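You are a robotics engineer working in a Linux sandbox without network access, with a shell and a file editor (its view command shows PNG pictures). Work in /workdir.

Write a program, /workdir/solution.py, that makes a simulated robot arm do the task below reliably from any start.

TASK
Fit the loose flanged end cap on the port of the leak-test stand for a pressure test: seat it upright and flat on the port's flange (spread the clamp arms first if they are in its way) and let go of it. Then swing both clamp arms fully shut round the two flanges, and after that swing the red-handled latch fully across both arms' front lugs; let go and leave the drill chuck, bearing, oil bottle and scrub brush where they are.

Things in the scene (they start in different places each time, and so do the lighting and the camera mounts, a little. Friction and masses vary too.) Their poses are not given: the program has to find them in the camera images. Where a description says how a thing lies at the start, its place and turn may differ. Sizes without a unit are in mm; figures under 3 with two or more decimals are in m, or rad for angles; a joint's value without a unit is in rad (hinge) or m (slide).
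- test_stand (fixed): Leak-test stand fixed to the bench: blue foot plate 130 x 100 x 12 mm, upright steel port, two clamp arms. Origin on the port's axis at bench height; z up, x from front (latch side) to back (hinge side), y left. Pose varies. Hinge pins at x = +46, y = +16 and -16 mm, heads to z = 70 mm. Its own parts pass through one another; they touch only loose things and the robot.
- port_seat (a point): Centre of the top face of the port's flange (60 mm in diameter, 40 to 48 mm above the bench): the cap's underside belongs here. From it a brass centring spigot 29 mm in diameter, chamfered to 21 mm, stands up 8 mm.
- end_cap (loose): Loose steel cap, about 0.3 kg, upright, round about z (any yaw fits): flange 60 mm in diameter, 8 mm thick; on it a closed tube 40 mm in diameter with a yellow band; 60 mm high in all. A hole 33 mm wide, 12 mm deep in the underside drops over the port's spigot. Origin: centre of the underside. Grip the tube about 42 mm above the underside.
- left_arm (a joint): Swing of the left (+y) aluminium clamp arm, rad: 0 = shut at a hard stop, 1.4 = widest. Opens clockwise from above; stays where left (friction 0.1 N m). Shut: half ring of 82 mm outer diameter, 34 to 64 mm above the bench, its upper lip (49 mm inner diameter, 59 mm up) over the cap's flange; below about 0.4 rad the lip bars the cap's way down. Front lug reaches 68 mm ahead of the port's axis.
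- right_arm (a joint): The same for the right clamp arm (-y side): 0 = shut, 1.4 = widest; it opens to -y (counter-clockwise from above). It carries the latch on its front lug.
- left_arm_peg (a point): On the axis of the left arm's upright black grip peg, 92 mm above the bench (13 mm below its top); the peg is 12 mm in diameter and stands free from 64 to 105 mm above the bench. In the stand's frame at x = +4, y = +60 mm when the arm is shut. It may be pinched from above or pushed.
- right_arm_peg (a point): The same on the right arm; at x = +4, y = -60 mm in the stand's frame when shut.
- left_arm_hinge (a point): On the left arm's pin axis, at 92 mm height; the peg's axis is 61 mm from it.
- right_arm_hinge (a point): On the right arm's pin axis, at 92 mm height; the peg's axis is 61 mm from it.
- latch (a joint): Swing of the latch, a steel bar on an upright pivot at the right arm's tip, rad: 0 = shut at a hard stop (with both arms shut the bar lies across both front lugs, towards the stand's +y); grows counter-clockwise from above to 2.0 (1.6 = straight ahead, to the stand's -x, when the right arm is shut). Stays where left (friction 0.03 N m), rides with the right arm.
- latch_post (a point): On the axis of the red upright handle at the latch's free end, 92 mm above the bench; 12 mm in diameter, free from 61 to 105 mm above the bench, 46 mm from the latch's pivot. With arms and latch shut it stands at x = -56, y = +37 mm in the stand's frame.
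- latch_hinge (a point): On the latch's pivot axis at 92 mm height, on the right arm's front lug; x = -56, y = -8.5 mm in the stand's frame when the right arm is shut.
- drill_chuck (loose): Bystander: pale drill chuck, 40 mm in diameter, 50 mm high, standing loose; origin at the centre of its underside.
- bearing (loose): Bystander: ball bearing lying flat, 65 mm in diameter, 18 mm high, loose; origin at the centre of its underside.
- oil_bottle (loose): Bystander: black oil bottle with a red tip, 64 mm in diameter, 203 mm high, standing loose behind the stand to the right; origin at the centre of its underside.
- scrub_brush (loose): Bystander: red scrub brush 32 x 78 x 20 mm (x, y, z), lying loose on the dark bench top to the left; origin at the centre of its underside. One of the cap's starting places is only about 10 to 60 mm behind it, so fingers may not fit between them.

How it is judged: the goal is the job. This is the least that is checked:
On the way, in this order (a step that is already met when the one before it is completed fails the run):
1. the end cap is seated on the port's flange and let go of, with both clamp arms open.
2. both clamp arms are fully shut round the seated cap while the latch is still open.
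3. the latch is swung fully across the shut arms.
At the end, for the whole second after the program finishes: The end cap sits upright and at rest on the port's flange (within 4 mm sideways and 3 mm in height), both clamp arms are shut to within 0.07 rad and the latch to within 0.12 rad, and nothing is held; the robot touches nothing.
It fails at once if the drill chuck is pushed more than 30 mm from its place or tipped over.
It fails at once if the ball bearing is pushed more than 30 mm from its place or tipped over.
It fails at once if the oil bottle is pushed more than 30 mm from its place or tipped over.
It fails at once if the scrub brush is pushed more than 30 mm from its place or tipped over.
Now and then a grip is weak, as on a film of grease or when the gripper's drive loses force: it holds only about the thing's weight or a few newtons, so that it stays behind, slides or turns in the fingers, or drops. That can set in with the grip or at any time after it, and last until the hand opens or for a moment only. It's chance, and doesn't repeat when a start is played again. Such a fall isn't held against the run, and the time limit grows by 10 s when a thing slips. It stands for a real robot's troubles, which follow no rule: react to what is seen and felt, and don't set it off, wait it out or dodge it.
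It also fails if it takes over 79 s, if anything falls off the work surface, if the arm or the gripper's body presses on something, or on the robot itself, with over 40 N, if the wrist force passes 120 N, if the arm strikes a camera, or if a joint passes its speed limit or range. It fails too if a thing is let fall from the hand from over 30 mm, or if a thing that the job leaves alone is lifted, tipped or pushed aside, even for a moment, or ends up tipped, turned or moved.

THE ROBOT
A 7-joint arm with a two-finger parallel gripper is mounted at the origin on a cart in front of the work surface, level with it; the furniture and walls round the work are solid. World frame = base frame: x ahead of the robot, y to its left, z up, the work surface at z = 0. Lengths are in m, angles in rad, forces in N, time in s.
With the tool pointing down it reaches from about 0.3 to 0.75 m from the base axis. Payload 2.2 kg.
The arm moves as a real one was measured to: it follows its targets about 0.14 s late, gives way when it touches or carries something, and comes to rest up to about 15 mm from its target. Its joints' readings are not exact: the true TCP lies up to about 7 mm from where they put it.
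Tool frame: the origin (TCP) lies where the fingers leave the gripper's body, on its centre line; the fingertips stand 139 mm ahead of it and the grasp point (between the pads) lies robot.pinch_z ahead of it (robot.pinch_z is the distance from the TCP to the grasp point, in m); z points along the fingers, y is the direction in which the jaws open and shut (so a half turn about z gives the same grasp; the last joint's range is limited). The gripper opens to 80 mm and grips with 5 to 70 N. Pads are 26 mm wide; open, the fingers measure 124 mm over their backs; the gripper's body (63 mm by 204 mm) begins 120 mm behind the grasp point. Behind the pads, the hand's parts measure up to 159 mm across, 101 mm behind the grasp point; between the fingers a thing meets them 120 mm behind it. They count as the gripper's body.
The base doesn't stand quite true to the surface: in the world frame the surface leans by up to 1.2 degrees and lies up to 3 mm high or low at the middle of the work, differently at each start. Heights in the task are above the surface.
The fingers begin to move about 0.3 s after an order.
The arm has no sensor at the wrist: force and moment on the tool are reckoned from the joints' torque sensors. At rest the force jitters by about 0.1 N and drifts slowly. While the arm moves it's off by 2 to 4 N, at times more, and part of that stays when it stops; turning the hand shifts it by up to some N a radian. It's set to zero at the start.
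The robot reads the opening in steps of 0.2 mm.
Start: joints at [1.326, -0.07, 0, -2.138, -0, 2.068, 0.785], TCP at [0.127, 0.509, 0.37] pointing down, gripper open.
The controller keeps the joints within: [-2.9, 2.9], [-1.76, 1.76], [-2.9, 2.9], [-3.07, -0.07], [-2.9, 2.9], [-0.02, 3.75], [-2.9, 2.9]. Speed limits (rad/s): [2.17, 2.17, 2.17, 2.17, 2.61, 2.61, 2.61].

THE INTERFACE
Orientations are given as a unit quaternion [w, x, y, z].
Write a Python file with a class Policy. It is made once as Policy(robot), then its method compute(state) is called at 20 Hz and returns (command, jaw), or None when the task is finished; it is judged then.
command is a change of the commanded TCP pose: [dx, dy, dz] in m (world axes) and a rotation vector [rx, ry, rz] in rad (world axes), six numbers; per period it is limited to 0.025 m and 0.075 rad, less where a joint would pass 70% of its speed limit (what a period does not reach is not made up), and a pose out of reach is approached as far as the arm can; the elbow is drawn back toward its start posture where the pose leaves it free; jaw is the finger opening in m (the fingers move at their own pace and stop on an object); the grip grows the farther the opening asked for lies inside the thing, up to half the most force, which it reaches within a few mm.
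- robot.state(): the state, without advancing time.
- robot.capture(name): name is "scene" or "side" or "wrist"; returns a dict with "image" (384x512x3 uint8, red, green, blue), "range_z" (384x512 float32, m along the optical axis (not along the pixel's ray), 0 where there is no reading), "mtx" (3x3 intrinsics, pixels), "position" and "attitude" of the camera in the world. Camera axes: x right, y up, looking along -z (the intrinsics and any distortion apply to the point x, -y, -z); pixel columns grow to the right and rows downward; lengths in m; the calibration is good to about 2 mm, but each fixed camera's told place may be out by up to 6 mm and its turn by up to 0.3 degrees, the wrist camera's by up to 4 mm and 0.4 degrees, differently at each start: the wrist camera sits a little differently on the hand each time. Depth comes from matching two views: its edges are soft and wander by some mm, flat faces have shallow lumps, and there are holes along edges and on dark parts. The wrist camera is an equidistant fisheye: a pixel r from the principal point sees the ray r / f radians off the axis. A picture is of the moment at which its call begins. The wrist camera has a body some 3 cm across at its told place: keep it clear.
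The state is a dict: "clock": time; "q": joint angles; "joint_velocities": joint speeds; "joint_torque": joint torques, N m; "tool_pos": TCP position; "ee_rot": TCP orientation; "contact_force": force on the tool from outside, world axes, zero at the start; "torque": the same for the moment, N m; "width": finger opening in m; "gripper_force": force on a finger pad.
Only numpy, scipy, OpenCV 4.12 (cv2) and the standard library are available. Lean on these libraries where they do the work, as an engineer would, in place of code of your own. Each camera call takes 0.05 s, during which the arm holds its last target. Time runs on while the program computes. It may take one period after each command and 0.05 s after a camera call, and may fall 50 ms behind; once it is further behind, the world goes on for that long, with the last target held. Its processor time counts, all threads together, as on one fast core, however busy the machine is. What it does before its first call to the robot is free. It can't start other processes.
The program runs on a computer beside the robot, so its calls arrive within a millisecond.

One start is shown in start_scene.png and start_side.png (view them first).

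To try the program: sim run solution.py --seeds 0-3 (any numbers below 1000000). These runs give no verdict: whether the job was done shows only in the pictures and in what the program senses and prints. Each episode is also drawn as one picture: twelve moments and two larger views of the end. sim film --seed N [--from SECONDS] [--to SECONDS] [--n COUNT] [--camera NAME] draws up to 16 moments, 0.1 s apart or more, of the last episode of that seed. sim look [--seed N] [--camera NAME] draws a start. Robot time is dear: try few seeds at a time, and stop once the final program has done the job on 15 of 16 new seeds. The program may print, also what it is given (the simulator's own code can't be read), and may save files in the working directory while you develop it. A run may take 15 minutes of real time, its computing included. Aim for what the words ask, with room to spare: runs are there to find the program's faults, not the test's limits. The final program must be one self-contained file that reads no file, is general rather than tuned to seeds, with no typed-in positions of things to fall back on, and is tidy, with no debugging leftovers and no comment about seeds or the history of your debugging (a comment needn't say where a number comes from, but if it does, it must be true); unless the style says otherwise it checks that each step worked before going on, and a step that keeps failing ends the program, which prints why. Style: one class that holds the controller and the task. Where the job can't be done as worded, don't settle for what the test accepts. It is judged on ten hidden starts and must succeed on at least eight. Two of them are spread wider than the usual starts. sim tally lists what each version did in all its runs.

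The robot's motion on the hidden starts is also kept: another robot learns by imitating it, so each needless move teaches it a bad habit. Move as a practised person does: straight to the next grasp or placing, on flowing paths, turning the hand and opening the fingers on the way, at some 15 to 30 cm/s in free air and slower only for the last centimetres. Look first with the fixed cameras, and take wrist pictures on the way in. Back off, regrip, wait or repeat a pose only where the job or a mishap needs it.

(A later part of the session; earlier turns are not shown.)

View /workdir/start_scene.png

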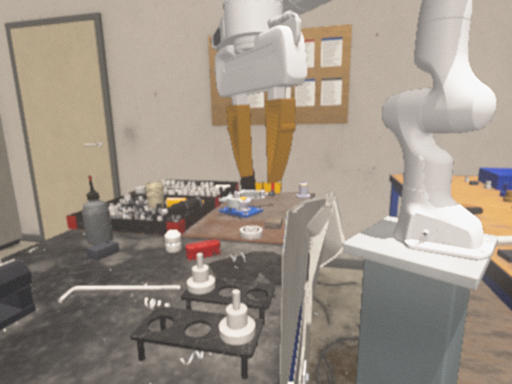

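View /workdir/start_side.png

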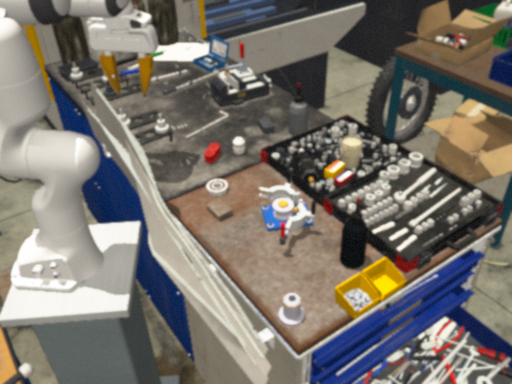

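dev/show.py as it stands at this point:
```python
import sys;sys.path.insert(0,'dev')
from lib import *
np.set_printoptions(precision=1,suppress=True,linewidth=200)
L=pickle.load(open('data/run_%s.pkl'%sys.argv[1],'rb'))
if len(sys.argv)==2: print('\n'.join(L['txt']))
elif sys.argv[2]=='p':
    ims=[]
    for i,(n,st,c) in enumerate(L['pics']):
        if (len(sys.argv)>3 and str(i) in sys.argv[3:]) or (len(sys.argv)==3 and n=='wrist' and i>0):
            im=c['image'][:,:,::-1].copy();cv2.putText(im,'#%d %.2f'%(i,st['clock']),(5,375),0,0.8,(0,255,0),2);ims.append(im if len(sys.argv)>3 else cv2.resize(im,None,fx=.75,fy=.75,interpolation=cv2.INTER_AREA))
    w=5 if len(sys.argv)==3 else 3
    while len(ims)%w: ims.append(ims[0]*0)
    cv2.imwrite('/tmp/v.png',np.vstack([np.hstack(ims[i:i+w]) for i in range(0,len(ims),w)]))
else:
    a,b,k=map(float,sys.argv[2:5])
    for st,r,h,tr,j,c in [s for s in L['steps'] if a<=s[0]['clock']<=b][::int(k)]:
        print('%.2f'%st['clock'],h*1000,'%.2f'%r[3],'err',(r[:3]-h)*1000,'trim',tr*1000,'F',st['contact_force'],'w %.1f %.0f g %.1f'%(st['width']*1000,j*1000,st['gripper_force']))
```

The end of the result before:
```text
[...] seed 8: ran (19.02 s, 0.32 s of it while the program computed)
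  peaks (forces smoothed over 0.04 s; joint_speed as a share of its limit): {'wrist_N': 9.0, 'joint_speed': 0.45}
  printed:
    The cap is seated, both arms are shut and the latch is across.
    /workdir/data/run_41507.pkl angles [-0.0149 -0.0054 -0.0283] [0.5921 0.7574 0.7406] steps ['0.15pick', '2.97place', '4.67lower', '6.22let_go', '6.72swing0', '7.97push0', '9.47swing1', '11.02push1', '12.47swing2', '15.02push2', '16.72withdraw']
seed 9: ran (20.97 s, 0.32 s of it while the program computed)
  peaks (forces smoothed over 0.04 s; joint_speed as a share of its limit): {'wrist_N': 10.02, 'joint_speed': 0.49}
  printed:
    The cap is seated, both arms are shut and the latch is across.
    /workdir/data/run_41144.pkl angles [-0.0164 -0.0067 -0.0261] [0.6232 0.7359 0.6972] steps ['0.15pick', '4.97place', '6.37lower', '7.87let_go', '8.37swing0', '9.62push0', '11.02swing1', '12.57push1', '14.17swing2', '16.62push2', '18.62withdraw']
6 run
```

```bash
cd /workdir; python3 dev/show.py 41144 | grep -v match_cap; python3 dev/show.py 41144 3.5 11.5 1 | cut -c1-150; python3 dev/show.py 41144 p;  sim tally
```

View /tmp/v.png

```text
 0.15      find_stand #2 None [0.4815 0.0566 0.    ] 0.202 [0.8946 1.0745 1.5815]
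 0.15      find_cap #2 None [0.4928 0.212  0.004 ]
 0.15 >> pick
 0.15      grip_yaw #2 -1.543675274989723
 2.97      see_cap #3 True [0.5032 0.1986 0.0026]
 2.97      grip_yaw #3 -1.5740098118101733
 3.47      see_cap #4 True [0.5023 0.1989 0.0017]
 3.47      grip_yaw #4 -1.5729539215013908
 4.12      see_cap #5 True [0.5016 0.1986 0.0011]
 4.97 << pick True hand [0.5028 0.1986 0.0417] F [-7.  -0.9 -0.1] w 0.037408
 4.97 >> place
 6.02      see_held_cap #6 True [-0.0023 -0.0001  0.0405]
 6.02      see_stand #6 True [0.4898 0.0472 0.0036] 0.192 [0.8761 1.0745 1.5815] [0.72 0.   0.  ]
 6.37      see_held_cap #7 True [-0.0021 -0.      0.0405]
 6.37      see_stand #7 True [0.4896 0.047  0.003 ] 0.198 [0.8761 1.0555 1.5815] [0.72 0.72 0.  ]
 6.37 >> lower
 6.77      see_held_cap #8 True [-0.0024 -0.0002  0.0405]
 6.77      see_stand #8 True [0.4889 0.0485 0.0023] 0.195 [0.8761 1.0777 1.6207] [0.72 0.76 0.92]
 7.82      halt #8 None [0.4904 0.0474 0.0908] [-7.5 -0.2 -0.3]
 7.82 << lower None hand [0.4904 0.0474 0.0908] F [-7.5 -0.2 -0.3] w 0.037240999999999996
 7.87      see_held_cap #9 True [-0.0022 -0.0003  0.0404]
 7.87      cap_is_seated #9 True
 7.87 >> let_go
 8.32 << let_go None hand [0.4907 0.0473 0.0908] F [-8.3 -1.  -1.4] w 0.048096
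 8.37      cap_is_seated #10 True
 8.37 << place True hand [0.4907 0.0474 0.0908] F [-8.1 -0.9 -1.2] w 0.052939
 8.37 >> swing0
 8.62      see_stand #11 True [0.4887 0.0499 0.0023] 0.2 [0.8761 1.0743 1.6207] [0.72 0.83 0.92]
 9.12      see_stand #12 True [0.4893 0.0488 0.0025] 0.184 [0.8402 1.0842 1.6207] [0.72 0.83 0.92]
 9.62 >> push0
11.02      halt #12 None [0.4745 0.1051 0.1026] [-2.7  4.5 -3.5]
11.02 << push None hand [0.4745 0.1051 0.1026] F [-2.7  4.5 -3.5] w 0.03006
11.02 << swing None hand [0.4745 0.1051 0.1026] F [-2.7  4.5 -3.5] w 0.03006
11.02 >> swing1
11.77      see_stand #13 True [0.4897 0.0473 0.0028] 0.186 [-0.0037  1.0842  1.6207] [0.59 0.83 0.92]
12.07      see_stand #14 False [0.4897 0.0473 0.0028] 0.186 [-0.0037  1.0842  1.6207] [0.59 0.83 0.92]
12.57 >> push1
14.17      halt #14 None [ 0.4946 -0.0073  0.1049] [ 0.1 -3.1 -4.5]
14.17 << push None hand [ 0.4946 -0.0073  0.1049] F [ 0.1 -3.1 -4.5] w 0.03006
14.17 << swing None hand [ 0.4946 -0.0073  0.1049] F [ 0.1 -3.1 -4.5] w 0.03006
14.17 >> swing2
14.42      see_stand #15 False [0.4897 0.0473 0.0028] 0.186 [-0.0037  0.      1.6207] [0.59 0.   0.92]
15.57      see_stand #16 True [0.4875 0.0492 0.0019] 0.197 [-0.0037  0.0274  1.6207] [0.59 0.66 0.92]
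16.62 >> push2
18.62      halt #16 None [0.4375 0.0822 0.1035] [-9.9 -3.8 -0.5]
18.62 << push None hand [0.4375 0.0822 0.1035] F [-9.9 -3.8 -0.5] w 0.03006
18.62 << swing None hand [0.4375 0.0822 0.1035] F [-9.9 -3.8 -0.5] w 0.03006
18.62 >> withdraw
19.62      see_stand #17 True [0.489  0.0474 0.0028] 0.192 [-0.0164 -0.0067 -0.0261] [0.62 0.74 0.7 ]
19.62      cap_is_seated #17 True
19.62 << withdraw None hand [0.4326 0.0772 0.1781] F [-6.7 -1.8 -1.3] w 0.03006
3.52 [463.3 231.3 127.2] -1.32 err [ 3.5  0.9 -0.6] trim [  6.2   1.7  -0.4   5.   -1.9 -38.4] F [-5.6  1.4 -0.8] w 68.0 68 g 0.0
3.57 [468.1 227.3 125.9] -1.36 err [ 3.7  0.5 -0.8] trim [ 4.3  2.3 -0.7  4.3  3.6 -7.9] F [-8.   1.6 -1.6] w 68.0 68 g 0.0
3.62 [473.2 222.8 124.5] -1.39 err [ 3.2  0.9 -0.9] trim [ 3.   4.1 -0.5  7.   4.  -9.7] F [-6.9  2.6  0.1] w 68.0 68 g 0.0
3.67 [478.  218.2 123.2] -1.42 err [ 2.8  1.6 -0.8] trim [  3.2   4.   -0.1   5.5   1.6 -30.9] F [-8.1  0.3 -1.7] w 68.0 68 g 0.0
3.72 [482.2 214.3 121.7] -1.45 err [ 2.6  1.9 -0.6] trim [  3.7   3.1   0.4   3.8   0.2 -25.4] F [-7.9 -0.3 -1. ] w 68.0 68 g 0.0
3.77 [486.  210.8 120.4] -1.48 err [ 2.5  2.1 -0.3] trim [  3.7   3.1   0.5   7.7   1.7 -15.4] F [-7.2 -1.1 -2.4] w 68.0 68 g 0.0
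3.82 [489.4 207.6 119.3] -1.50 err [ 2.3  2.3 -0.1] trim [  4.3   2.6   0.5   9.6   0.6 -24.2] F [-6.4  0.1 -4.7] w 68.0 68 g 0.0
3.87 [492.2 205.2 118.3] -1.52 err [2.4 2.  0.1] trim [  5.9   1.4   0.8   6.   -4.9 -30.4] F [-6.9 -0.4 -2.1] w 68.0 68 g 0.0
3.92 [494.6 203.3 117.2] -1.53 err [2.4 1.6 0.4] trim [  5.7   0.9   0.8   4.5  -4.1 -25.5] F [-7.  -0.4 -1.7] w 68.0 68 g 0.0
3.97 [497.1 201.4 116. ] -1.55 err [1.9 1.6 0.4] trim [  4.6   1.9  -0.3   7.6   0.4 -22. ] F [-7.2  1.3 -0.5] w 68.0 68 g 0.0
4.02 [499.2 199.7 114.1] -1.56 err [1.4 1.8 0. ] trim [  5.    2.4  -1.5   6.9  -1.4 -20.7] F [-6.2  4.  -0.4] w 68.0 68 g 0.0
4.12 [501.2 198.2 107.6] -1.57 err [ 1.2  1.6 -1. ] trim [  4.1   1.   -3.7   5.1  -3.  -16.7] F [-6.4  2.7 -3.6] w 68.0 68 g 0.0
4.17 [501.9 197.8 103.3] -1.57 err [ 0.8  1.7 -1.7] trim [  2.9   0.8  -5.7   6.9  -2.1 -11.8] F [-8.3  0.4 -1.9] w 68.0 68 g 0.0
4.22 [502.8 197.9  98.2] -1.57 err [-0.1  1.6 -2.3] trim [ 0.6 -0.1 -5.   6.1  2.9 -5.1] F [-8.6  0.9  1.1] w 68.0 68 g 0.0
4.27 [503.7 198.2  91.8] -1.57 err [-1.   1.3 -2.1] trim [ 1.1 -0.6 -2.6  8.4  1.4 -2.5] F [-6.1  0.6  1. ] w 68.0 68 g 0.0
4.32 [503.7 198.4  84.2] -1.57 err [-1.1  1.1 -1.1] trim [ 3.1 -0.1 -0.2 13.4 -4.  -2.7] F [-7.1  1.   1.1] w 68.0 28 g 0.0
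4.37 [503.3 198.4  76.4] -1.57 err [-0.7  1.1  0.1] trim [ 3.  -0.4  0.5 13.2 -3.5 -4.5] F [-8.   1.9 -0.4] w 68.0 28 g 0.0
4.42 [503.3 198.5  69. ] -1.57 err [-0.8  0.9  0.9] trim [ 1.5 -0.7  0.1 10.9  0.2 -4.4] F [-9.2  3.4 -0.3] w 68.0 28 g 0.0
4.47 [503.5 198.5  62.4] -1.57 err [-1.   0.9  1.1] trim [ 1.   0.1 -0.4 12.8 -0.3 -3.3] F [-8.6  0.9 -1.4] w 68.0 28 g 0.0
4.52 [503.4 198.1  56.6] -1.57 err [-1.1  1.2  1.1] trim [ 1.2  0.9 -0.6 15.  -2.  -2.8] F [-7.3  0.9 -0.3] w 68.0 28 g 0.0
4.57 [503.3 197.8  51.6] -1.57 err [-1.   1.5  1.1] trim [ 0.6  0.5 -0.5 13.4 -0.2 -3.2] F [-6.6  0.2  0.9] w 68.0 28 g 0.0
4.62 [503.2 197.8  47.6] -1.57 err [-1.   1.4  1. ] trim [ 0.2  0.4  0.4 13.6  1.1 -3.1] F [-6.6 -0.5  0.4] w 68.0 28 g 0.0
4.67 [503.  197.8  44.5] -1.57 err [-0.9  1.4  1.1] trim [ 1.6  1.7  3.1 18.6 -3.5 -2.1] F [-7.2 -0.9 -0.4] w 65.8 28 g 0.0
4.72 [502.6 197.7  42.5] -1.57 err [-0.5  1.5  1.2] trim [ 2.   1.7  3.8 19.  -4.6 -1.7] F [-6.1 -1.7 -0.7] w 61.8 28 g 0.0
4.77 [502.5 197.9  41.8] -1.57 err [-0.5  1.3  1.2] trim [ 0.7  0.7  2.8 15.7 -0.5 -1.4] F [-6.3 -1.8 -0.2] w 57.1 28 g 0.0
4.82 [502.9 198.2  41.9] -1.57 err [-0.8  0.9  1.2] trim [-0.1  0.8  3.9 15.2  1.6  0. ] F [-6.8 -0.2 -0.1] w 52.3 28 g 0.0
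4.87 [502.9 198.3  41.8] -1.57 err [-0.8  0.9  1.3] trim [ 0.7  1.4  4.3 16.1 -2.   1.8] F [-6.4 -0.3  0.3] w 47.3 28 g 0.0
4.92 [502.9 198.4  41.7] -1.57 err [-0.8  0.8  1.3] trim [ 0.9  1.2  4.3 15.9 -3.2  1.6] F [-6.7 -0.   1. ] w 42.4 28 g 0.4
4.97 [502.8 198.6  41.7] -1.57 err [-0.7  0.6  1.4] trim [ 0.4  0.7  4.2 13.4 -1.   4.2] F [-7.  -0.9 -0.1] w 37.4 28 g 19.3
5.02 [502.7 198.6  41.6] -1.57 err [-0.7  0.6  1.4] trim [ 0.4  1.3  4.6 15.1 -2.2  3.2] F [-8.2 -0.4  2.5] w 37.2 28 g 35.0
5.07 [502.8 198.6  41.6] -1.57 err [-0.7  0.6  1.4] trim [-0.6  1.2  4.6 13.4  0.4  4.7] F [-7.8 -0.7  1.6] w 37.2 28 g 35.0
5.12 [502.8 198.6  41.7] -1.57 err [-0.7  0.6  1.4] trim [-1.4  0.7  4.8 10.5  2.4  6.8] F [-7.4 -0.6  0. ] w 37.2 28 g 35.0
5.17 [502.8 198.6  41.7] -1.57 err [-0.7  0.6  1.3] trim [-2.3  1.   6.3  8.6  4.3  7.6] F [-6.9 -0.5 -2.2] w 37.2 28 g 35.0
5.22 [502.6 198.7  41.9] -1.57 err [-0.5  0.4  2.3] trim [-1.6  0.7 11.   8.6  2.4  4.8] F [-6.7 -0.1 -4.2] w 37.2 28 g 35.0
5.27 [501.6 199.   42.7] -1.57 err [0.4 0.2 4.8] trim [ 0.4  0.1 16.   8.8 -4.6  1.1] F [-7.5 -0.2 -5.7] w 37.2 28 g 35.0
5.32 [500.4 199.3  45.5] -1.57 err [ 1.6 -0.1  7.5] trim [ 0.  -0.2 17.3 10.6 -7.  -7.5] F [-7.1 -0.6 -8.4] w 37.2 28 g 35.0
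5.37 [500.1 199.7  51.2] -1.57 err [ 2.  -0.5  9. ] trim [ -2.7  -1.7  15.3   7.9  -3.  -15. ] F [-6.5 -0.5 -9.1] w 37.2 28 g 35.0
5.42 [500.5 200.6  60.1] -1.57 err [ 1.6 -1.4  9.1] trim [ -4.5  -3.5  12.1   3.    0.4 -10.1] F [-6.1  1.  -8.7] w 37.2 28 g 35.0
5.47 [501.  201.4  71.4] -1.57 err [ 1.1 -2.3  8. ] trim [-3.8 -3.6  9.8  2.5 -0.6 -7.1] F [-6.2 -1.  -9.2] w 37.2 28 g 35.0
5.52 [500.9 201.8  84. ] -1.57 err [ 1.2 -2.6  6.6] trim [ -1.3  -2.7   9.2   3.   -3.7 -11.1] F [-7.  -0.7 -7.6] w 37.2 28 g 35.0
5.57 [500.6 201.9  97. ] -1.57 err [ 1.5 -2.7  5.4] trim [  0.   -2.3   9.2  -0.1  -3.5 -11.5] F [-7.5  2.5 -5.3] w 37.2 28 g 35.0
5.62 [500.5 201.8 109.9] -1.57 err [ 1.6 -2.7  4.3] trim [ 0.  -2.4  8.7 -2.5 -2.2 -9. ] F [-9.1  1.1 -5.2] w 37.2 28 g 35.0
5.67 [500.5 201.7 122.3] -1.57 err [ 1.6 -2.5  3.5] trim [  0.1  -2.1   8.2  -1.7  -3.2 -11.1] F [-4.8  0.3 -6.7] w 37.2 28 g 35.0
5.72 [500.6 201.4 133.8] -1.57 err [ 1.5 -2.2  2.8] trim [ -0.2  -2.7   6.9  -2.   -2.8 -10.1] F [-5.4 -0.  -6.7] w 37.2 28 g 35.0
5.77 [500.7 200.7 144. ] -1.57 err [ 1.4 -1.5  2.4] trim [-1.5 -1.2  6.2 -2.7 -0.6 -6.2] F [-5.9  1.9 -4.9] w 37.2 28 g 35.0
5.82 [500.7 199.  152.2] -1.57 err [ 1.3 -0.9  2.5] trim [-1.8 -0.5  7.   1.3 -0.5  4.1] F [-7.4  0.8 -6.4] w 37.2 28 g 35.0
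5.87 [500.4 196.  158.4] -1.56 err [ 1.  -1.2  2.9] trim [-1.6 -1.6  7.2  5.7 -9.2 -1. ] F [-9.1  2.4 -6.5] w 37.2 28 g 35.0
5.92 [500.4 191.8 162.8] -1.55 err [ 0.3 -2.4  3.1] trim [ -3.9  -3.5   6.5   2.9 -11.6  -7.7] F [-8.   3.3 -6.9] w 37.2 28 g 35.0
6.02 [501.  177.  166.2] -1.50 err [-2.6 -3.9  2.5] trim [ -6.2   0.7   6.   10.4 -15.3  18.3] F [-5.2  4.2 -3.8] w 37.2 28 g 35.0
6.07 [500.  166.9 165.9] -1.47 err [-2.9 -4.2  2.9] trim [ -5.5  -1.6   7.8  12.2 -20.9  36.9] F [-7.3  1.2 -5.2] w 37.2 28 g 35.0
6.12 [498.5 156.5 164.9] -1.44 err [-3.1 -5.2  3.9] trim [ -5.4  -3.5  10.1   9.8 -20.9  13. ] F [-7.1  3.4 -5. ] w 37.2 28 g 35.0
6.17 [497.  145.2 163.7] -1.41 err [-3.2 -6.1  5.1] trim [ -5.5  -1.3  11.3   8.4 -19.6  -5.3] F [-7.4  3.  -6.8] w 37.2 28 g 35.0
6.22 [495.4 131.6 162.8] -1.38 err [-3.4 -5.   5.9] trim [ -5.1   5.6  10.8  10.1 -20.9   1.4] F [-5.1  2.3 -7.5] w 37.2 28 g 35.0
6.27 [493.8 116.2 162.8] -1.34 err [-3.2 -2.5  5.9] trim [ -3.2   9.    9.2   8.4 -23.   20.9] F [-6.7 -0.1 -6. ] w 37.2 28 g 35.0
6.37 [491.5  88.6 164.4] -1.28 err [-2.  -0.7  4.3] trim [ -0.4   1.1   6.6  -1.9 -15.2  17.1] F [-6.8 -1.6 -7.3] w 37.2 28 g 35.0
6.42 [490.8  78.5 165.3] -1.25 err [-1.2 -2.5  3.4] trim [  1.4  -5.5   6.2  -0.6 -14.4  25.1] F [-6.7 -0.5 -4.6] w 37.2 28 g 35.0
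6.47 [490.5  69.2 165.9] -1.23 err [-0.4 -3.9  2.8] trim [  1.9  -4.3   7.    5.  -17.7  11.7] F [-6.2  0.6 -6.1] w 37.2 28 g 35.0
6.52 [490.8  60.2 165.9] -1.21 err [-0.2 -3.5  2.8] trim [  1.1  -1.8   8.4   1.6 -20.1  15.1] F [-6.5  0.6 -4.9] w 37.2 28 g 35.0
6.57 [491.7  52.2 165.5] -1.20 err [-0.5 -1.7  3.3] trim [  0.1   1.4   7.5   0.3 -14.6  24.6] F [-7.6 -0.  -6.1] w 37.2 28 g 35.0
6.62 [492.4  46.5 164.8] -1.19 err [-1.   0.6  3.3] trim [ -0.1   5.3   4.3  -0.4 -10.1  18.6] F [-7.  -1.2 -5.1] w 37.2 28 g 35.0
6.67 [492.3  43.6 163.6] -1.19 err [-0.9  2.8  2.6] trim [  1.8   5.9   1.9   1.  -11.9   2.6] F [-5.5 -1.3 -3.9] w 37.2 28 g 35.0
6.77 [490.7  45.2 158.3] -1.19 err [0.6 1.2 0.7] trim [  4.3  -3.6   0.2   7.5  -8.7 -10.2] F [-6.7 -1.8 -4.9] w 37.2 28 g 35.0
6.82 [489.9  47.5 154.2] -1.19 err [ 1.4 -1.1 -0.2] trim [  5.3  -6.6  -0.9  11.6 -10.8 -17.7] F [-8.2 -0.4 -2.9] w 37.2 28 g 35.0
6.87 [489.6  48.6 149. ] -1.19 err [ 1.7 -2.2 -0.7] trim [ 3.6 -4.1  0.8 10.4 -6.7 -5.8] F [-7.8 -1.1 -2.7] w 37.2 28 g 35.0
6.92 [489.9  48.1 142.5] -1.19 err [ 1.3 -1.7 -0.3] trim [ 2.8  0.7  3.5 11.2 -7.1  9.1] F [-6.1 -0.5 -3.2] w 37.2 28 g 35.0
6.97 [490.   46.2 135.3] -1.19 err [1.3 0.2 0.8] trim [  3.7   5.2   5.2  18.5 -13.8   7.1] F [-6.8 -1.5 -3.6] w 37.2 28 g 35.0
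7.02 [489.7  44.7 128.2] -1.19 err [1.6 1.7 1.8] trim [  3.9   4.7   5.7  18.4 -16.2   0.5] F [-9.6 -2.1 -5.4] w 37.2 28 g 35.0
7.07 [489.6  44.8 121.9] -1.19 err [1.6 1.8 2.4] trim [  2.5   0.9   5.4  13.1 -11.5   2.1] F [-6.9 -1.2 -4.2] w 37.2 28 g 35.0
7.12 [489.7  45.9 116.6] -1.19 err [1.3 0.9 2.5] trim [ 1.9 -1.1  5.1 15.1 -9.4  0.5] F [-6.7 -1.7 -6. ] w 37.2 28 g 35.0
7.17 [489.6  46.8 112.3] -1.19 err [1.3 0.3 2.5] trim [  3.1  -1.    5.7  19.3 -14.   -4.4] F [-5.5 -1.1 -6.4] w 37.2 28 g 35.0
7.22 [489.1  47.2 109. ] -1.19 err [1.6 0.1 2.6] trim [  3.8  -0.5   6.9  17.6 -17.1   0.8] F [-6.8 -1.5 -6.8] w 37.2 28 g 35.0
7.27 [489.   47.3 106.7] -1.19 err [1.6 0.3 2.7] trim [  2.7   0.5   7.   15.3 -13.5   5.7] F [-6.7  0.7 -7.3] w 37.2 28 g 35.0
7.32 [489.3  47.  105.4] -1.19 err [1.2 0.7 2.7] trim [ 1.5  1.8  5.8 17.  -9.8  2.4] F [-6.4  0.3 -6.5] w 37.2 28 g 35.0
7.37 [489.6  46.6 104.8] -1.19 err [1.  1.1 2.3] trim [  2.1   1.8   4.2  16.7 -11.4   1.2] F [-6.5 -1.2 -5.4] w 37.2 28 g 35.0
7.42 [489.5  46.6 104.4] -1.19 err [1.  1.1 1.5] trim [  2.7   0.7   2.6  14.8 -11.9   4. ] F [-6.5 -0.6 -5.1] w 37.2 28 g 35.0
7.47 [489.4  47.  103.6] -1.19 err [1.1 0.8 0.6] trim [ 2.5 -0.1  2.2 13.9 -8.8  3.3] F [-7.  -0.7 -5. ] w 37.2 28 g 35.0
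7.52 [489.5  47.3 102.3] -1.19 err [1.  0.5 0. ] trim [ 2.7  0.1  2.8 15.1 -8.   1. ] F [-6.6 -0.4 -4.2] w 37.2 28 g 35.0
7.57 [489.4  47.4 100.4] -1.19 err [ 1.2  0.4 -0.1] trim [  3.7   0.5   3.8  15.9 -11.7   2. ] F [-6.5 -0.1 -3.9] w 37.2 28 g 35.0
7.62 [489.1  47.3  98. ] -1.19 err [1.4 0.5 0.1] trim [  4.1   0.9   4.5  15.7 -13.9   3.8] F [-6.9 -1.  -4.1] w 37.2 28 g 35.0
7.67 [489.1  47.2  95.5] -1.19 err [1.4 0.6 0.3] trim [  3.2   1.    4.7  15.8 -11.7   2.7] F [-6.9 -0.8 -4.7] w 37.2 28 g 35.0
7.72 [489.8  47.2  93.4] -1.19 err [0.7 0.5 0.2] trim [ 1.6  0.6  3.8 16.2 -8.   1.3] F [-5.8  0.2 -3.5] w 37.2 28 g 35.0
7.77 [490.   47.3  91.2] -1.19 err [0.5 0.5 0.2] trim [  2.5   0.5   4.   16.7 -11.9   2.8] F [-5.8 -0.1 -3.5] w 37.2 28 g 35.0
7.87 [490.6  47.5  90.8] -1.19 err [-0.2 -0.   0. ] trim [ 1.3 -0.3  5.7 13.2 -7.   1.9] F [-8.7 -0.9  1.2] w 37.2 58 g 35.0
7.92 [490.6  47.4  90.8] -1.19 err [-0.3 -0.   0. ] trim [ 1.4 -0.1  6.  14.  -7.6  3. ] F [-8.4 -0.3  1. ] w 37.2 58 g 35.0
7.97 [490.6  47.4  90.7] -1.19 err [-0.3 -0.   0. ] trim [ 1.5 -0.2  5.9 14.1 -7.8  3.2] F [-8.2 -0.5  1.6] w 37.2 58 g 35.0
8.02 [490.6  47.4  90.8] -1.19 err [-0.3 -0.   0. ] trim [ 1.5 -0.2  6.  14.1 -7.8  3.7] F [-8.2 -0.5  1.3] w 37.2 58 g 35.0
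8.07 [490.6  47.4  90.8] -1.19 err [-0.3  0.   0. ] trim [ 1.5 -0.2  6.  14.1 -7.9  4. ] F [-8.1 -0.6  1.4] w 37.2 58 g 35.0
8.12 [490.6  47.4  90.8] -1.19 err [-0.3  0.   0. ] trim [ 1.4 -0.1  5.9 13.9 -7.6  4.6] F [-8.1 -0.8  1.2] w 37.2 58 g 35.0
8.17 [490.7  47.4  90.8] -1.19 err [-0.3  0.   0. ] trim [ 1.4 -0.1  5.9 13.7 -7.7  5.1] F [-8.3 -0.6  1.3] w 37.2 58 g 35.0
8.22 [490.7  47.4  90.8] -1.19 err [-0.3  0.  -0. ] trim [ 1.3 -0.   5.8 13.2 -7.7  5.2] F [-8.7 -0.7  0.1] w 39.4 58 g 0.9
8.27 [490.7  47.4  90.8] -1.19 err [-0.3  0.1 -0. ] trim [ 1.   0.1  5.8 13.  -7.   5.1] F [-7.8 -0.8 -1.1] w 43.4 58 g 0.0
8.37 [490.7  47.4  90.8] -1.19 err [-0.3  0.1  0. ] trim [ 1.2 -0.1  6.  12.3 -7.7  5.7] F [-8.1 -0.9 -1.2] w 52.9 58 g 0.0
8.42 [490.7  47.4  90.7] -1.19 err [-0.3  0.   0. ] trim [ 1.3 -0.2  6.  12.1 -7.7  5.9] F [-8.1 -0.8 -1.3] w 56.3 58 g 0.0
8.47 [490.7  47.4  90.7] -1.19 err [-0.3 -0.   0.1] trim [ 1.2 -0.3  7.2 11.8 -7.5  5.9] F [-8.1 -0.9 -1.6] w 57.4 58 g 0.0
8.52 [490.6  47.5  90.7] -1.19 err [-0.3 -0.1  0.1] trim [ 1.5 -0.6  8.3 10.7 -7.4  5.7] F [-8.3 -0.9 -1.5] w 57.8 58 g 0.0
8.62 [491.5  47.8  92. ] -1.19 err [-1.1 -0.4 -0.1] trim [-2.3 -1.4 10.4  6.9  2.9  4.7] F [-8.4  0.2 -1.9] w 57.9 30 g 0.0
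8.67 [492.1  48.   93.8] -1.19 err [-1.7 -0.6  1.4] trim [-1.7 -1.4 15.   5.9 -1.5  3.9] F [-7.6 -0.  -3.5] w 57.9 30 g 0.0
8.72 [491.5  48.3  97.2] -1.19 err [-1.1 -0.9  3.1] trim [  1.5  -2.7  15.6   4.5 -18.6   2.6] F [-6.7  0.2 -3.6] w 57.9 30 g 0.0
8.77 [491.1  49.4 103.2] -1.19 err [-0.8 -2.   3.6] trim [ -1.2  -6.5  12.1  -0.8 -12.2  -3.1] F [-6.3 -1.3 -4. ] w 57.9 30 g 0.0
8.82 [492.9  51.6 111.8] -1.19 err [-2.1 -3.1  2.5] trim [ -4.6  -7.8   8.1  -6.4   5.  -11.2] F [-8.  -1.2 -3.7] w 57.9 30 g 0.0
8.87 [495.1  54.4 121.3] -1.19 err [-3.  -2.9  0.7] trim [-0.6 -5.3  6.2 -6.3  0.8 -8.7] F [-5.3 -1.4 -3.8] w 57.9 30 g 0.0
8.92 [496.1  58.1 130.3] -1.19 err [-1.9 -1.6 -0.8] trim [ 3.8 -3.5  2.4 -6.9 -3.5 -2.7] F [-6.3 -2.7 -2.6] w 57.9 30 g 0.0
8.97 [497.6  63.3 137.9] -1.19 err [-0.8 -0.1 -2. ] trim [ 3.4 -3.4  1.6 -8.4  3.8 -5.5] F [-7.8 -2.3 -2.6] w 55.8 30 g 0.0
9.02 [500.9  70.4 143.7] -1.19 err [-0.8  0.8 -2.9] trim [  3.   -3.3   1.4  -7.6   9.4 -10. ] F [-6.3 -1.4 -1.8] w 51.8 30 g 0.0
9.12 [506.5  87.5 150.2] -1.18 err [ 1.1  2.4 -5.5] trim [ 8.8 -0.8 -2.6 -4.5 -0.6 -6.1] F [-7.5 -2.8  0.5] w 42.3 30 g 0.0
9.17 [508.8  95.9 151.2] -1.18 err [ 2.6  3.6 -6.6] trim [ 9.1  2.7 -1.5 -4.3  1.6 -7. ] F [-7.5 -0.6  0.5] w 37.4 30 g 0.0
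9.22 [512.4 104.4 151.1] -1.18 err [ 2.8  4.4 -6.5] trim [ 5.4  1.2  0.5 -5.3  7.8 -8. ] F [-8.1 -3.8  1.3] w 32.9 30 g 0.0
9.27 [516.5 113.5 150.1] -1.18 err [ 2.1  4.  -5.5] trim [ 3.8 -0.9  3.  -4.5  4.3 -8.6] F [-8.  -1.9 -1.2] w 31.1 30 g 0.0
9.32 [519.9 122.1 148.3] -1.18 err [ 1.7  2.7 -3.7] trim [  5.8  -1.1   5.6  -1.5  -8.7 -10. ] F [-7.   1.3 -2.3] w 30.4 30 g 0.0
9.37 [522.3 129.1 145.8] -1.18 err [ 1.6  1.4 -1.9] trim [  6.   -0.3   5.6  -0.6 -12.8  -8.4] F [-6.9  0.9 -1.9] w 30.1 30 g 0.0
9.42 [523.8 133.6 142.8] -1.18 err [ 1.6  0.5 -1.1] trim [  4.7  -0.8   2.7  -1.  -11.   -6. ] F [-6.7 -0.3 -1.5] w 30.1 30 g 0.0
9.47 [525.1 136.  139.5] -1.17 err [ 1.  -0.3 -1.2] trim [ 2.1 -2.   0.2 -2.7 -4.2 -6.8] F [-5.7 -0.9  0.3] w 30.1 30 g 0.0
9.52 [526.1 136.5 135.6] -1.17 err [ 0.2 -1.  -1.7] trim [ 1.3 -1.8 -0.9 -1.2 -7.3 -1.8] F [-6.1 -1.9 -0.2] w 30.1 30 g 0.0
9.57 [526.5 136.4 130.9] -1.17 err [-0.3 -1.2 -2.2] trim [  1.8  -1.6  -0.9   0.5 -10.8  -2. ] F [-6.9 -1.9  1.1] w 30.1 30 g 0.0
9.62 [526.8 136.3 125.5] -1.17 err [-0.6 -1.3 -2.3] trim [ 1.3 -1.8  0.1 -0.2 -6.8 -3.8] F [-6.9 -1.2  1. ] w 30.1 30 g 0.0
9.67 [527.  136.3 119.6] -1.17 err [-0.9 -1.2 -2. ] trim [ 1.3 -1.5  1.6 -0.1 -5.2 -4.4] F [-7.  -1.2  0.2] w 30.1 30 g 0.0
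9.72 [526.8 136.1 113.8] -1.17 err [-0.6 -1.1 -1.4] trim [  2.5  -1.1   2.6   1.5 -10.6  -3.7] F [-8.6 -1.3 -0.4] w 30.1 30 g 0.0
9.77 [526.2 135.9 108.9] -1.17 err [-0.1 -0.8 -0.8] trim [  2.3  -1.2   3.    1.9 -12.2  -0.3] F [-8.4  0.4 -0.5] w 30.1 30 g 0.0
9.82 [526.1 135.8 105.2] -1.17 err [ 0.1 -0.7 -0.5] trim [  1.5  -1.2   5.8   2.1 -12.6   5.6] F [-7.3 -0.4  0.1] w 30.1 30 g 0.0
9.87 [526.1 135.7 102.9] -1.17 err [-0.2 -0.7 -0.4] trim [  0.3  -1.3   5.8   1.3 -11.3  13.8] F [-6.2 -0.9  0.1] w 30.1 30 g 0.0
9.92 [525.6 135.6 101.9] -1.17 err [-0.7 -0.7 -0.1] trim [ -1.2  -1.9   5.9   0.7 -12.2   9.7] F [-6.7 -0.8  0.4] w 30.1 30 g 0.0
9.97 [524.9 135.4 101.4] -1.16 err [-1.7 -0.9  0.4] trim [ -3.2  -2.6   7.3   0.8 -14.6   4.7] F [-5.8  0.  -0.9] w 30.1 30 g 0.0
10.02 [523.9 135.2 100.8] -1.15 err [-2.8 -1.1  1. ] trim [ -4.3  -3.    8.    0.3 -14.9   8.9] F [-5.6 -0.  -2. ] w 30.1 30 g 0.0
10.07 [522.1 134.7 100.3] -1.14 err [-3.7 -1.3  1.5] trim [ -4.5  -3.1   8.1   0.9 -14.5  10.3] F [-5.3 -0.5 -2.2] w 30.1 30 g 0.0
10.12 [519.3 133.9 100. ] -1.12 err [-4.  -1.3  1.9] trim [ -3.8  -3.2   7.9   1.3 -15.5   6.9] F [-5.8 -0.9 -1.4] w 30.1 30 g 0.0
10.17 [516.6 133.2 100.2] -1.11 err [-4.8 -1.8  1.8] trim [-7.6 -5.5  6.2 -4.1 -3.2  6.4] F [-4.   0.9 -1.4] w 30.1 30 g 1.1
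10.22 [513.8 132.6 100.4] -1.09 err [-5.8 -2.7  1.5] trim [-6.6 -6.8  7.2 -3.9 -7.   7.6] F [-3.6  1.9 -4. ] w 30.1 30 g 1.5
10.27 [509.7 131.8 100.2] -1.07 err [-5.5 -3.6  1.8] trim [ -3.9  -8.2   8.3  -2.6 -15.5   6.2] F [-3.5  3.3 -3.3] w 30.1 30 g 1.6
10.32 [505.4 130.7 100.2] -1.05 err [-5.1 -4.5  1.9] trim [ -5.   -9.5   7.2  -4.6 -11.6   6.2] F [-4.6  3.  -2.9] w 30.1 30 g 1.5
10.37 [501.6 129.3 100.5] -1.04 err [-5.2 -5.4  1.7] trim [-5.4 -9.6  6.9 -6.  -8.7  7.9] F [-3.2  2.8 -5.5] w 30.1 30 g 1.6
10.42 [497.7 127.3 100.7] -1.02 err [-5.  -5.9  1.5] trim [ -3.9  -9.2   7.2  -6.  -12.6   9. ] F [-3.7  4.3 -3.9] w 30.1 30 g 1.6
10.47 [493.7 124.8 100.9] -1.00 err [-4.3 -6.1  1.4] trim [ -3.   -8.8   6.9  -5.6 -15.    9.9] F [-5.4  4.7 -3.9] w 30.1 30 g 1.4
10.52 [490.2 122.  101.3] -0.98 err [-3.9 -6.   1.1] trim [ -3.6  -8.    6.4  -4.7 -12.1  11.5] F [-5.4  3.6 -4.1] w 30.1 30 g 1.3
10.57 [487.3 119.1 101.7] -0.97 err [-3.7 -5.6  0.8] trim [ -3.7  -7.6   6.3  -5.2 -10.6  13.2] F [-5.6  2.7 -2.1] w 30.1 30 g 1.2
10.62 [484.7 116.3 101.9] -0.95 err [-3.4 -5.2  0.5] trim [ -2.6  -7.6   6.5  -6.  -13.6  14.1] F [-5.8  3.2 -2.9] w 30.1 30 g 1.1
10.67 [482.2 113.7 102.1] -0.94 err [-2.9 -4.9  0.4] trim [ -2.2  -7.7   6.6  -5.2 -14.7  14.6] F [-5.6  2.7 -3.1] w 30.1 30 g 1.0
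10.72 [480.3 111.4 102.3] -0.93 err [-2.7 -4.6  0.3] trim [ -3.   -7.8   6.5  -4.3 -12.2  15.3] F [-5.9  1.9 -2.1] w 30.1 30 g 0.9
10.77 [478.8 109.5 102.4] -0.92 err [-2.7 -4.3  0.2] trim [ -3.1  -8.1   6.6  -5.1 -11.9  14.5] F [-5.   1.8 -1.1] w 30.1 30 g 0.9
10.82 [477.3 108.  102.4] -0.92 err [-2.5 -4.1  0.2] trim [ -2.4  -7.9   6.8  -5.6 -14.3  10.9] F [-5.4  1.6 -1.2] w 30.1 30 g 0.9
10.87 [476.1 106.6 102.4] -0.92 err [-2.2 -3.6  0.2] trim [ -2.8  -7.2   6.7  -4.5 -13.5   8.6] F [-5.2  2.2 -1.5] w 30.1 30 g 0.9
10.92 [475.1 105.4 102.5] -0.92 err [-2.1 -3.1  0.1] trim [ -3.4  -7.5   6.6  -5.3 -11.6  10.8] F [-5.2  2.4 -1.8] w 30.1 30 g 1.1
10.97 [474.7 105.  102.6] -0.92 err [-2.8 -3.5  0. ] trim [ -6.5 -10.9   6.2  -8.1  -3.2   9.1] F [-4.   4.6 -3. ] w 30.1 30 g 2.1
11.02 [474.5 105.1 102.6] -0.92 err [0. 0. 0.] trim [ -0.9  -3.4   5.7 -10.    1.2   6.1] F [-2.7  4.5 -3.5] w 30.1 30 g 2.5
11.07 [474.4 105.1 102.6] -0.92 err [ 0.1 -0.  -0. ] trim [ -1.9  -3.9   4.9 -10.2   1.7   5.5] F [-2.6  3.7 -4.6] w 30.1 30 g 2.8
11.12 [474.5 105.7 102.7] -0.92 err [-0.  -0.6 -0.2] trim [-1.6 -6.1  5.1 -9.8  1.4 -0.4] F [-3.6  0.3 -3.9] w 30.1 30 g 1.4
11.17 [474.7 106.1 102.9] -0.92 err [-0.2 -1.  -0.3] trim [-1.7 -4.7  7.2 -7.2  1.  -2.5] F [-5.5 -0.5 -2.5] w 30.1 30 g 0.7
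11.22 [474.7 106.  103.1] -0.92 err [-0.2 -0.9 -0.6] trim [-1.1 -3.9  8.5 -7.9 -2.7  0.2] F [-5.7 -0.7 -3.3] w 30.1 30 g 0.8
11.27 [474.9 106.1 104. ] -0.92 err [-0.  -0.7 -0.4] trim [-0.8 -3.4 10.5 -7.2 -6.1 -1.1] F [-7.2 -0.8 -2.9] w 30.1 30 g 0.5
11.32 [475.5 106.5 106.3] -0.92 err [ 0.6 -0.2  0.7] trim [-0.4 -2.7 12.3 -7.  -8.8 -2.3] F [-7.3 -1.3 -2.6] w 30.1 30 g 0.0
11.37 [476.7 107.2 110.3] -0.92 err [1.  0.3 1.6] trim [-1.4 -3.  12.1 -7.9 -6.9 -4.8] F [-7.  -1.9 -4. ] w 30.1 30 g 0.0
11.42 [478.5 108.1 116.3] -0.92 err [0.8 0.6 1.9] trim [-3.  -3.4 10.7 -8.8 -4.4 -3.4] F [-6.4 -2.  -2.4] w 30.1 30 g 0.0
11.47 [480.4 108.6 123.6] -0.92 err [-0.   1.   1.6] trim [-4.  -2.1  9.1 -8.8 -4.5  9.8] F [-6.4 -1.7 -3.1] w 30.1 30 g 0.0
version 1, dev/cap.py: 2 runs, on seeds 0-1; peak wrist force 0 N, highest fall 0 mm, largest shift of a thing to be left alone 0 mm
version 2, dev/explore.py: 4 runs, on seeds 0-3; peak wrist force 2 N, highest fall 0 mm, largest shift of a thing to be left alone 0 mm
version 3, dev/explore2.py: 12 runs, on seeds 4-15; peak wrist force 2 N, highest fall 0 mm, largest shift of a thing to be left alone 0 mm
version 4, dev/traced.py: 2 runs, on seeds 2-3; peak wrist force 8 N, highest fall 0 mm, largest shift of a thing to be left alone 0 mm
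version 5, dev/traced.py: 6 runs, on seeds 4-9; peak wrist force 11 N, highest fall 0 mm, largest shift of a thing to be left alone 0 mm
The program as it stands hasn't run.
```

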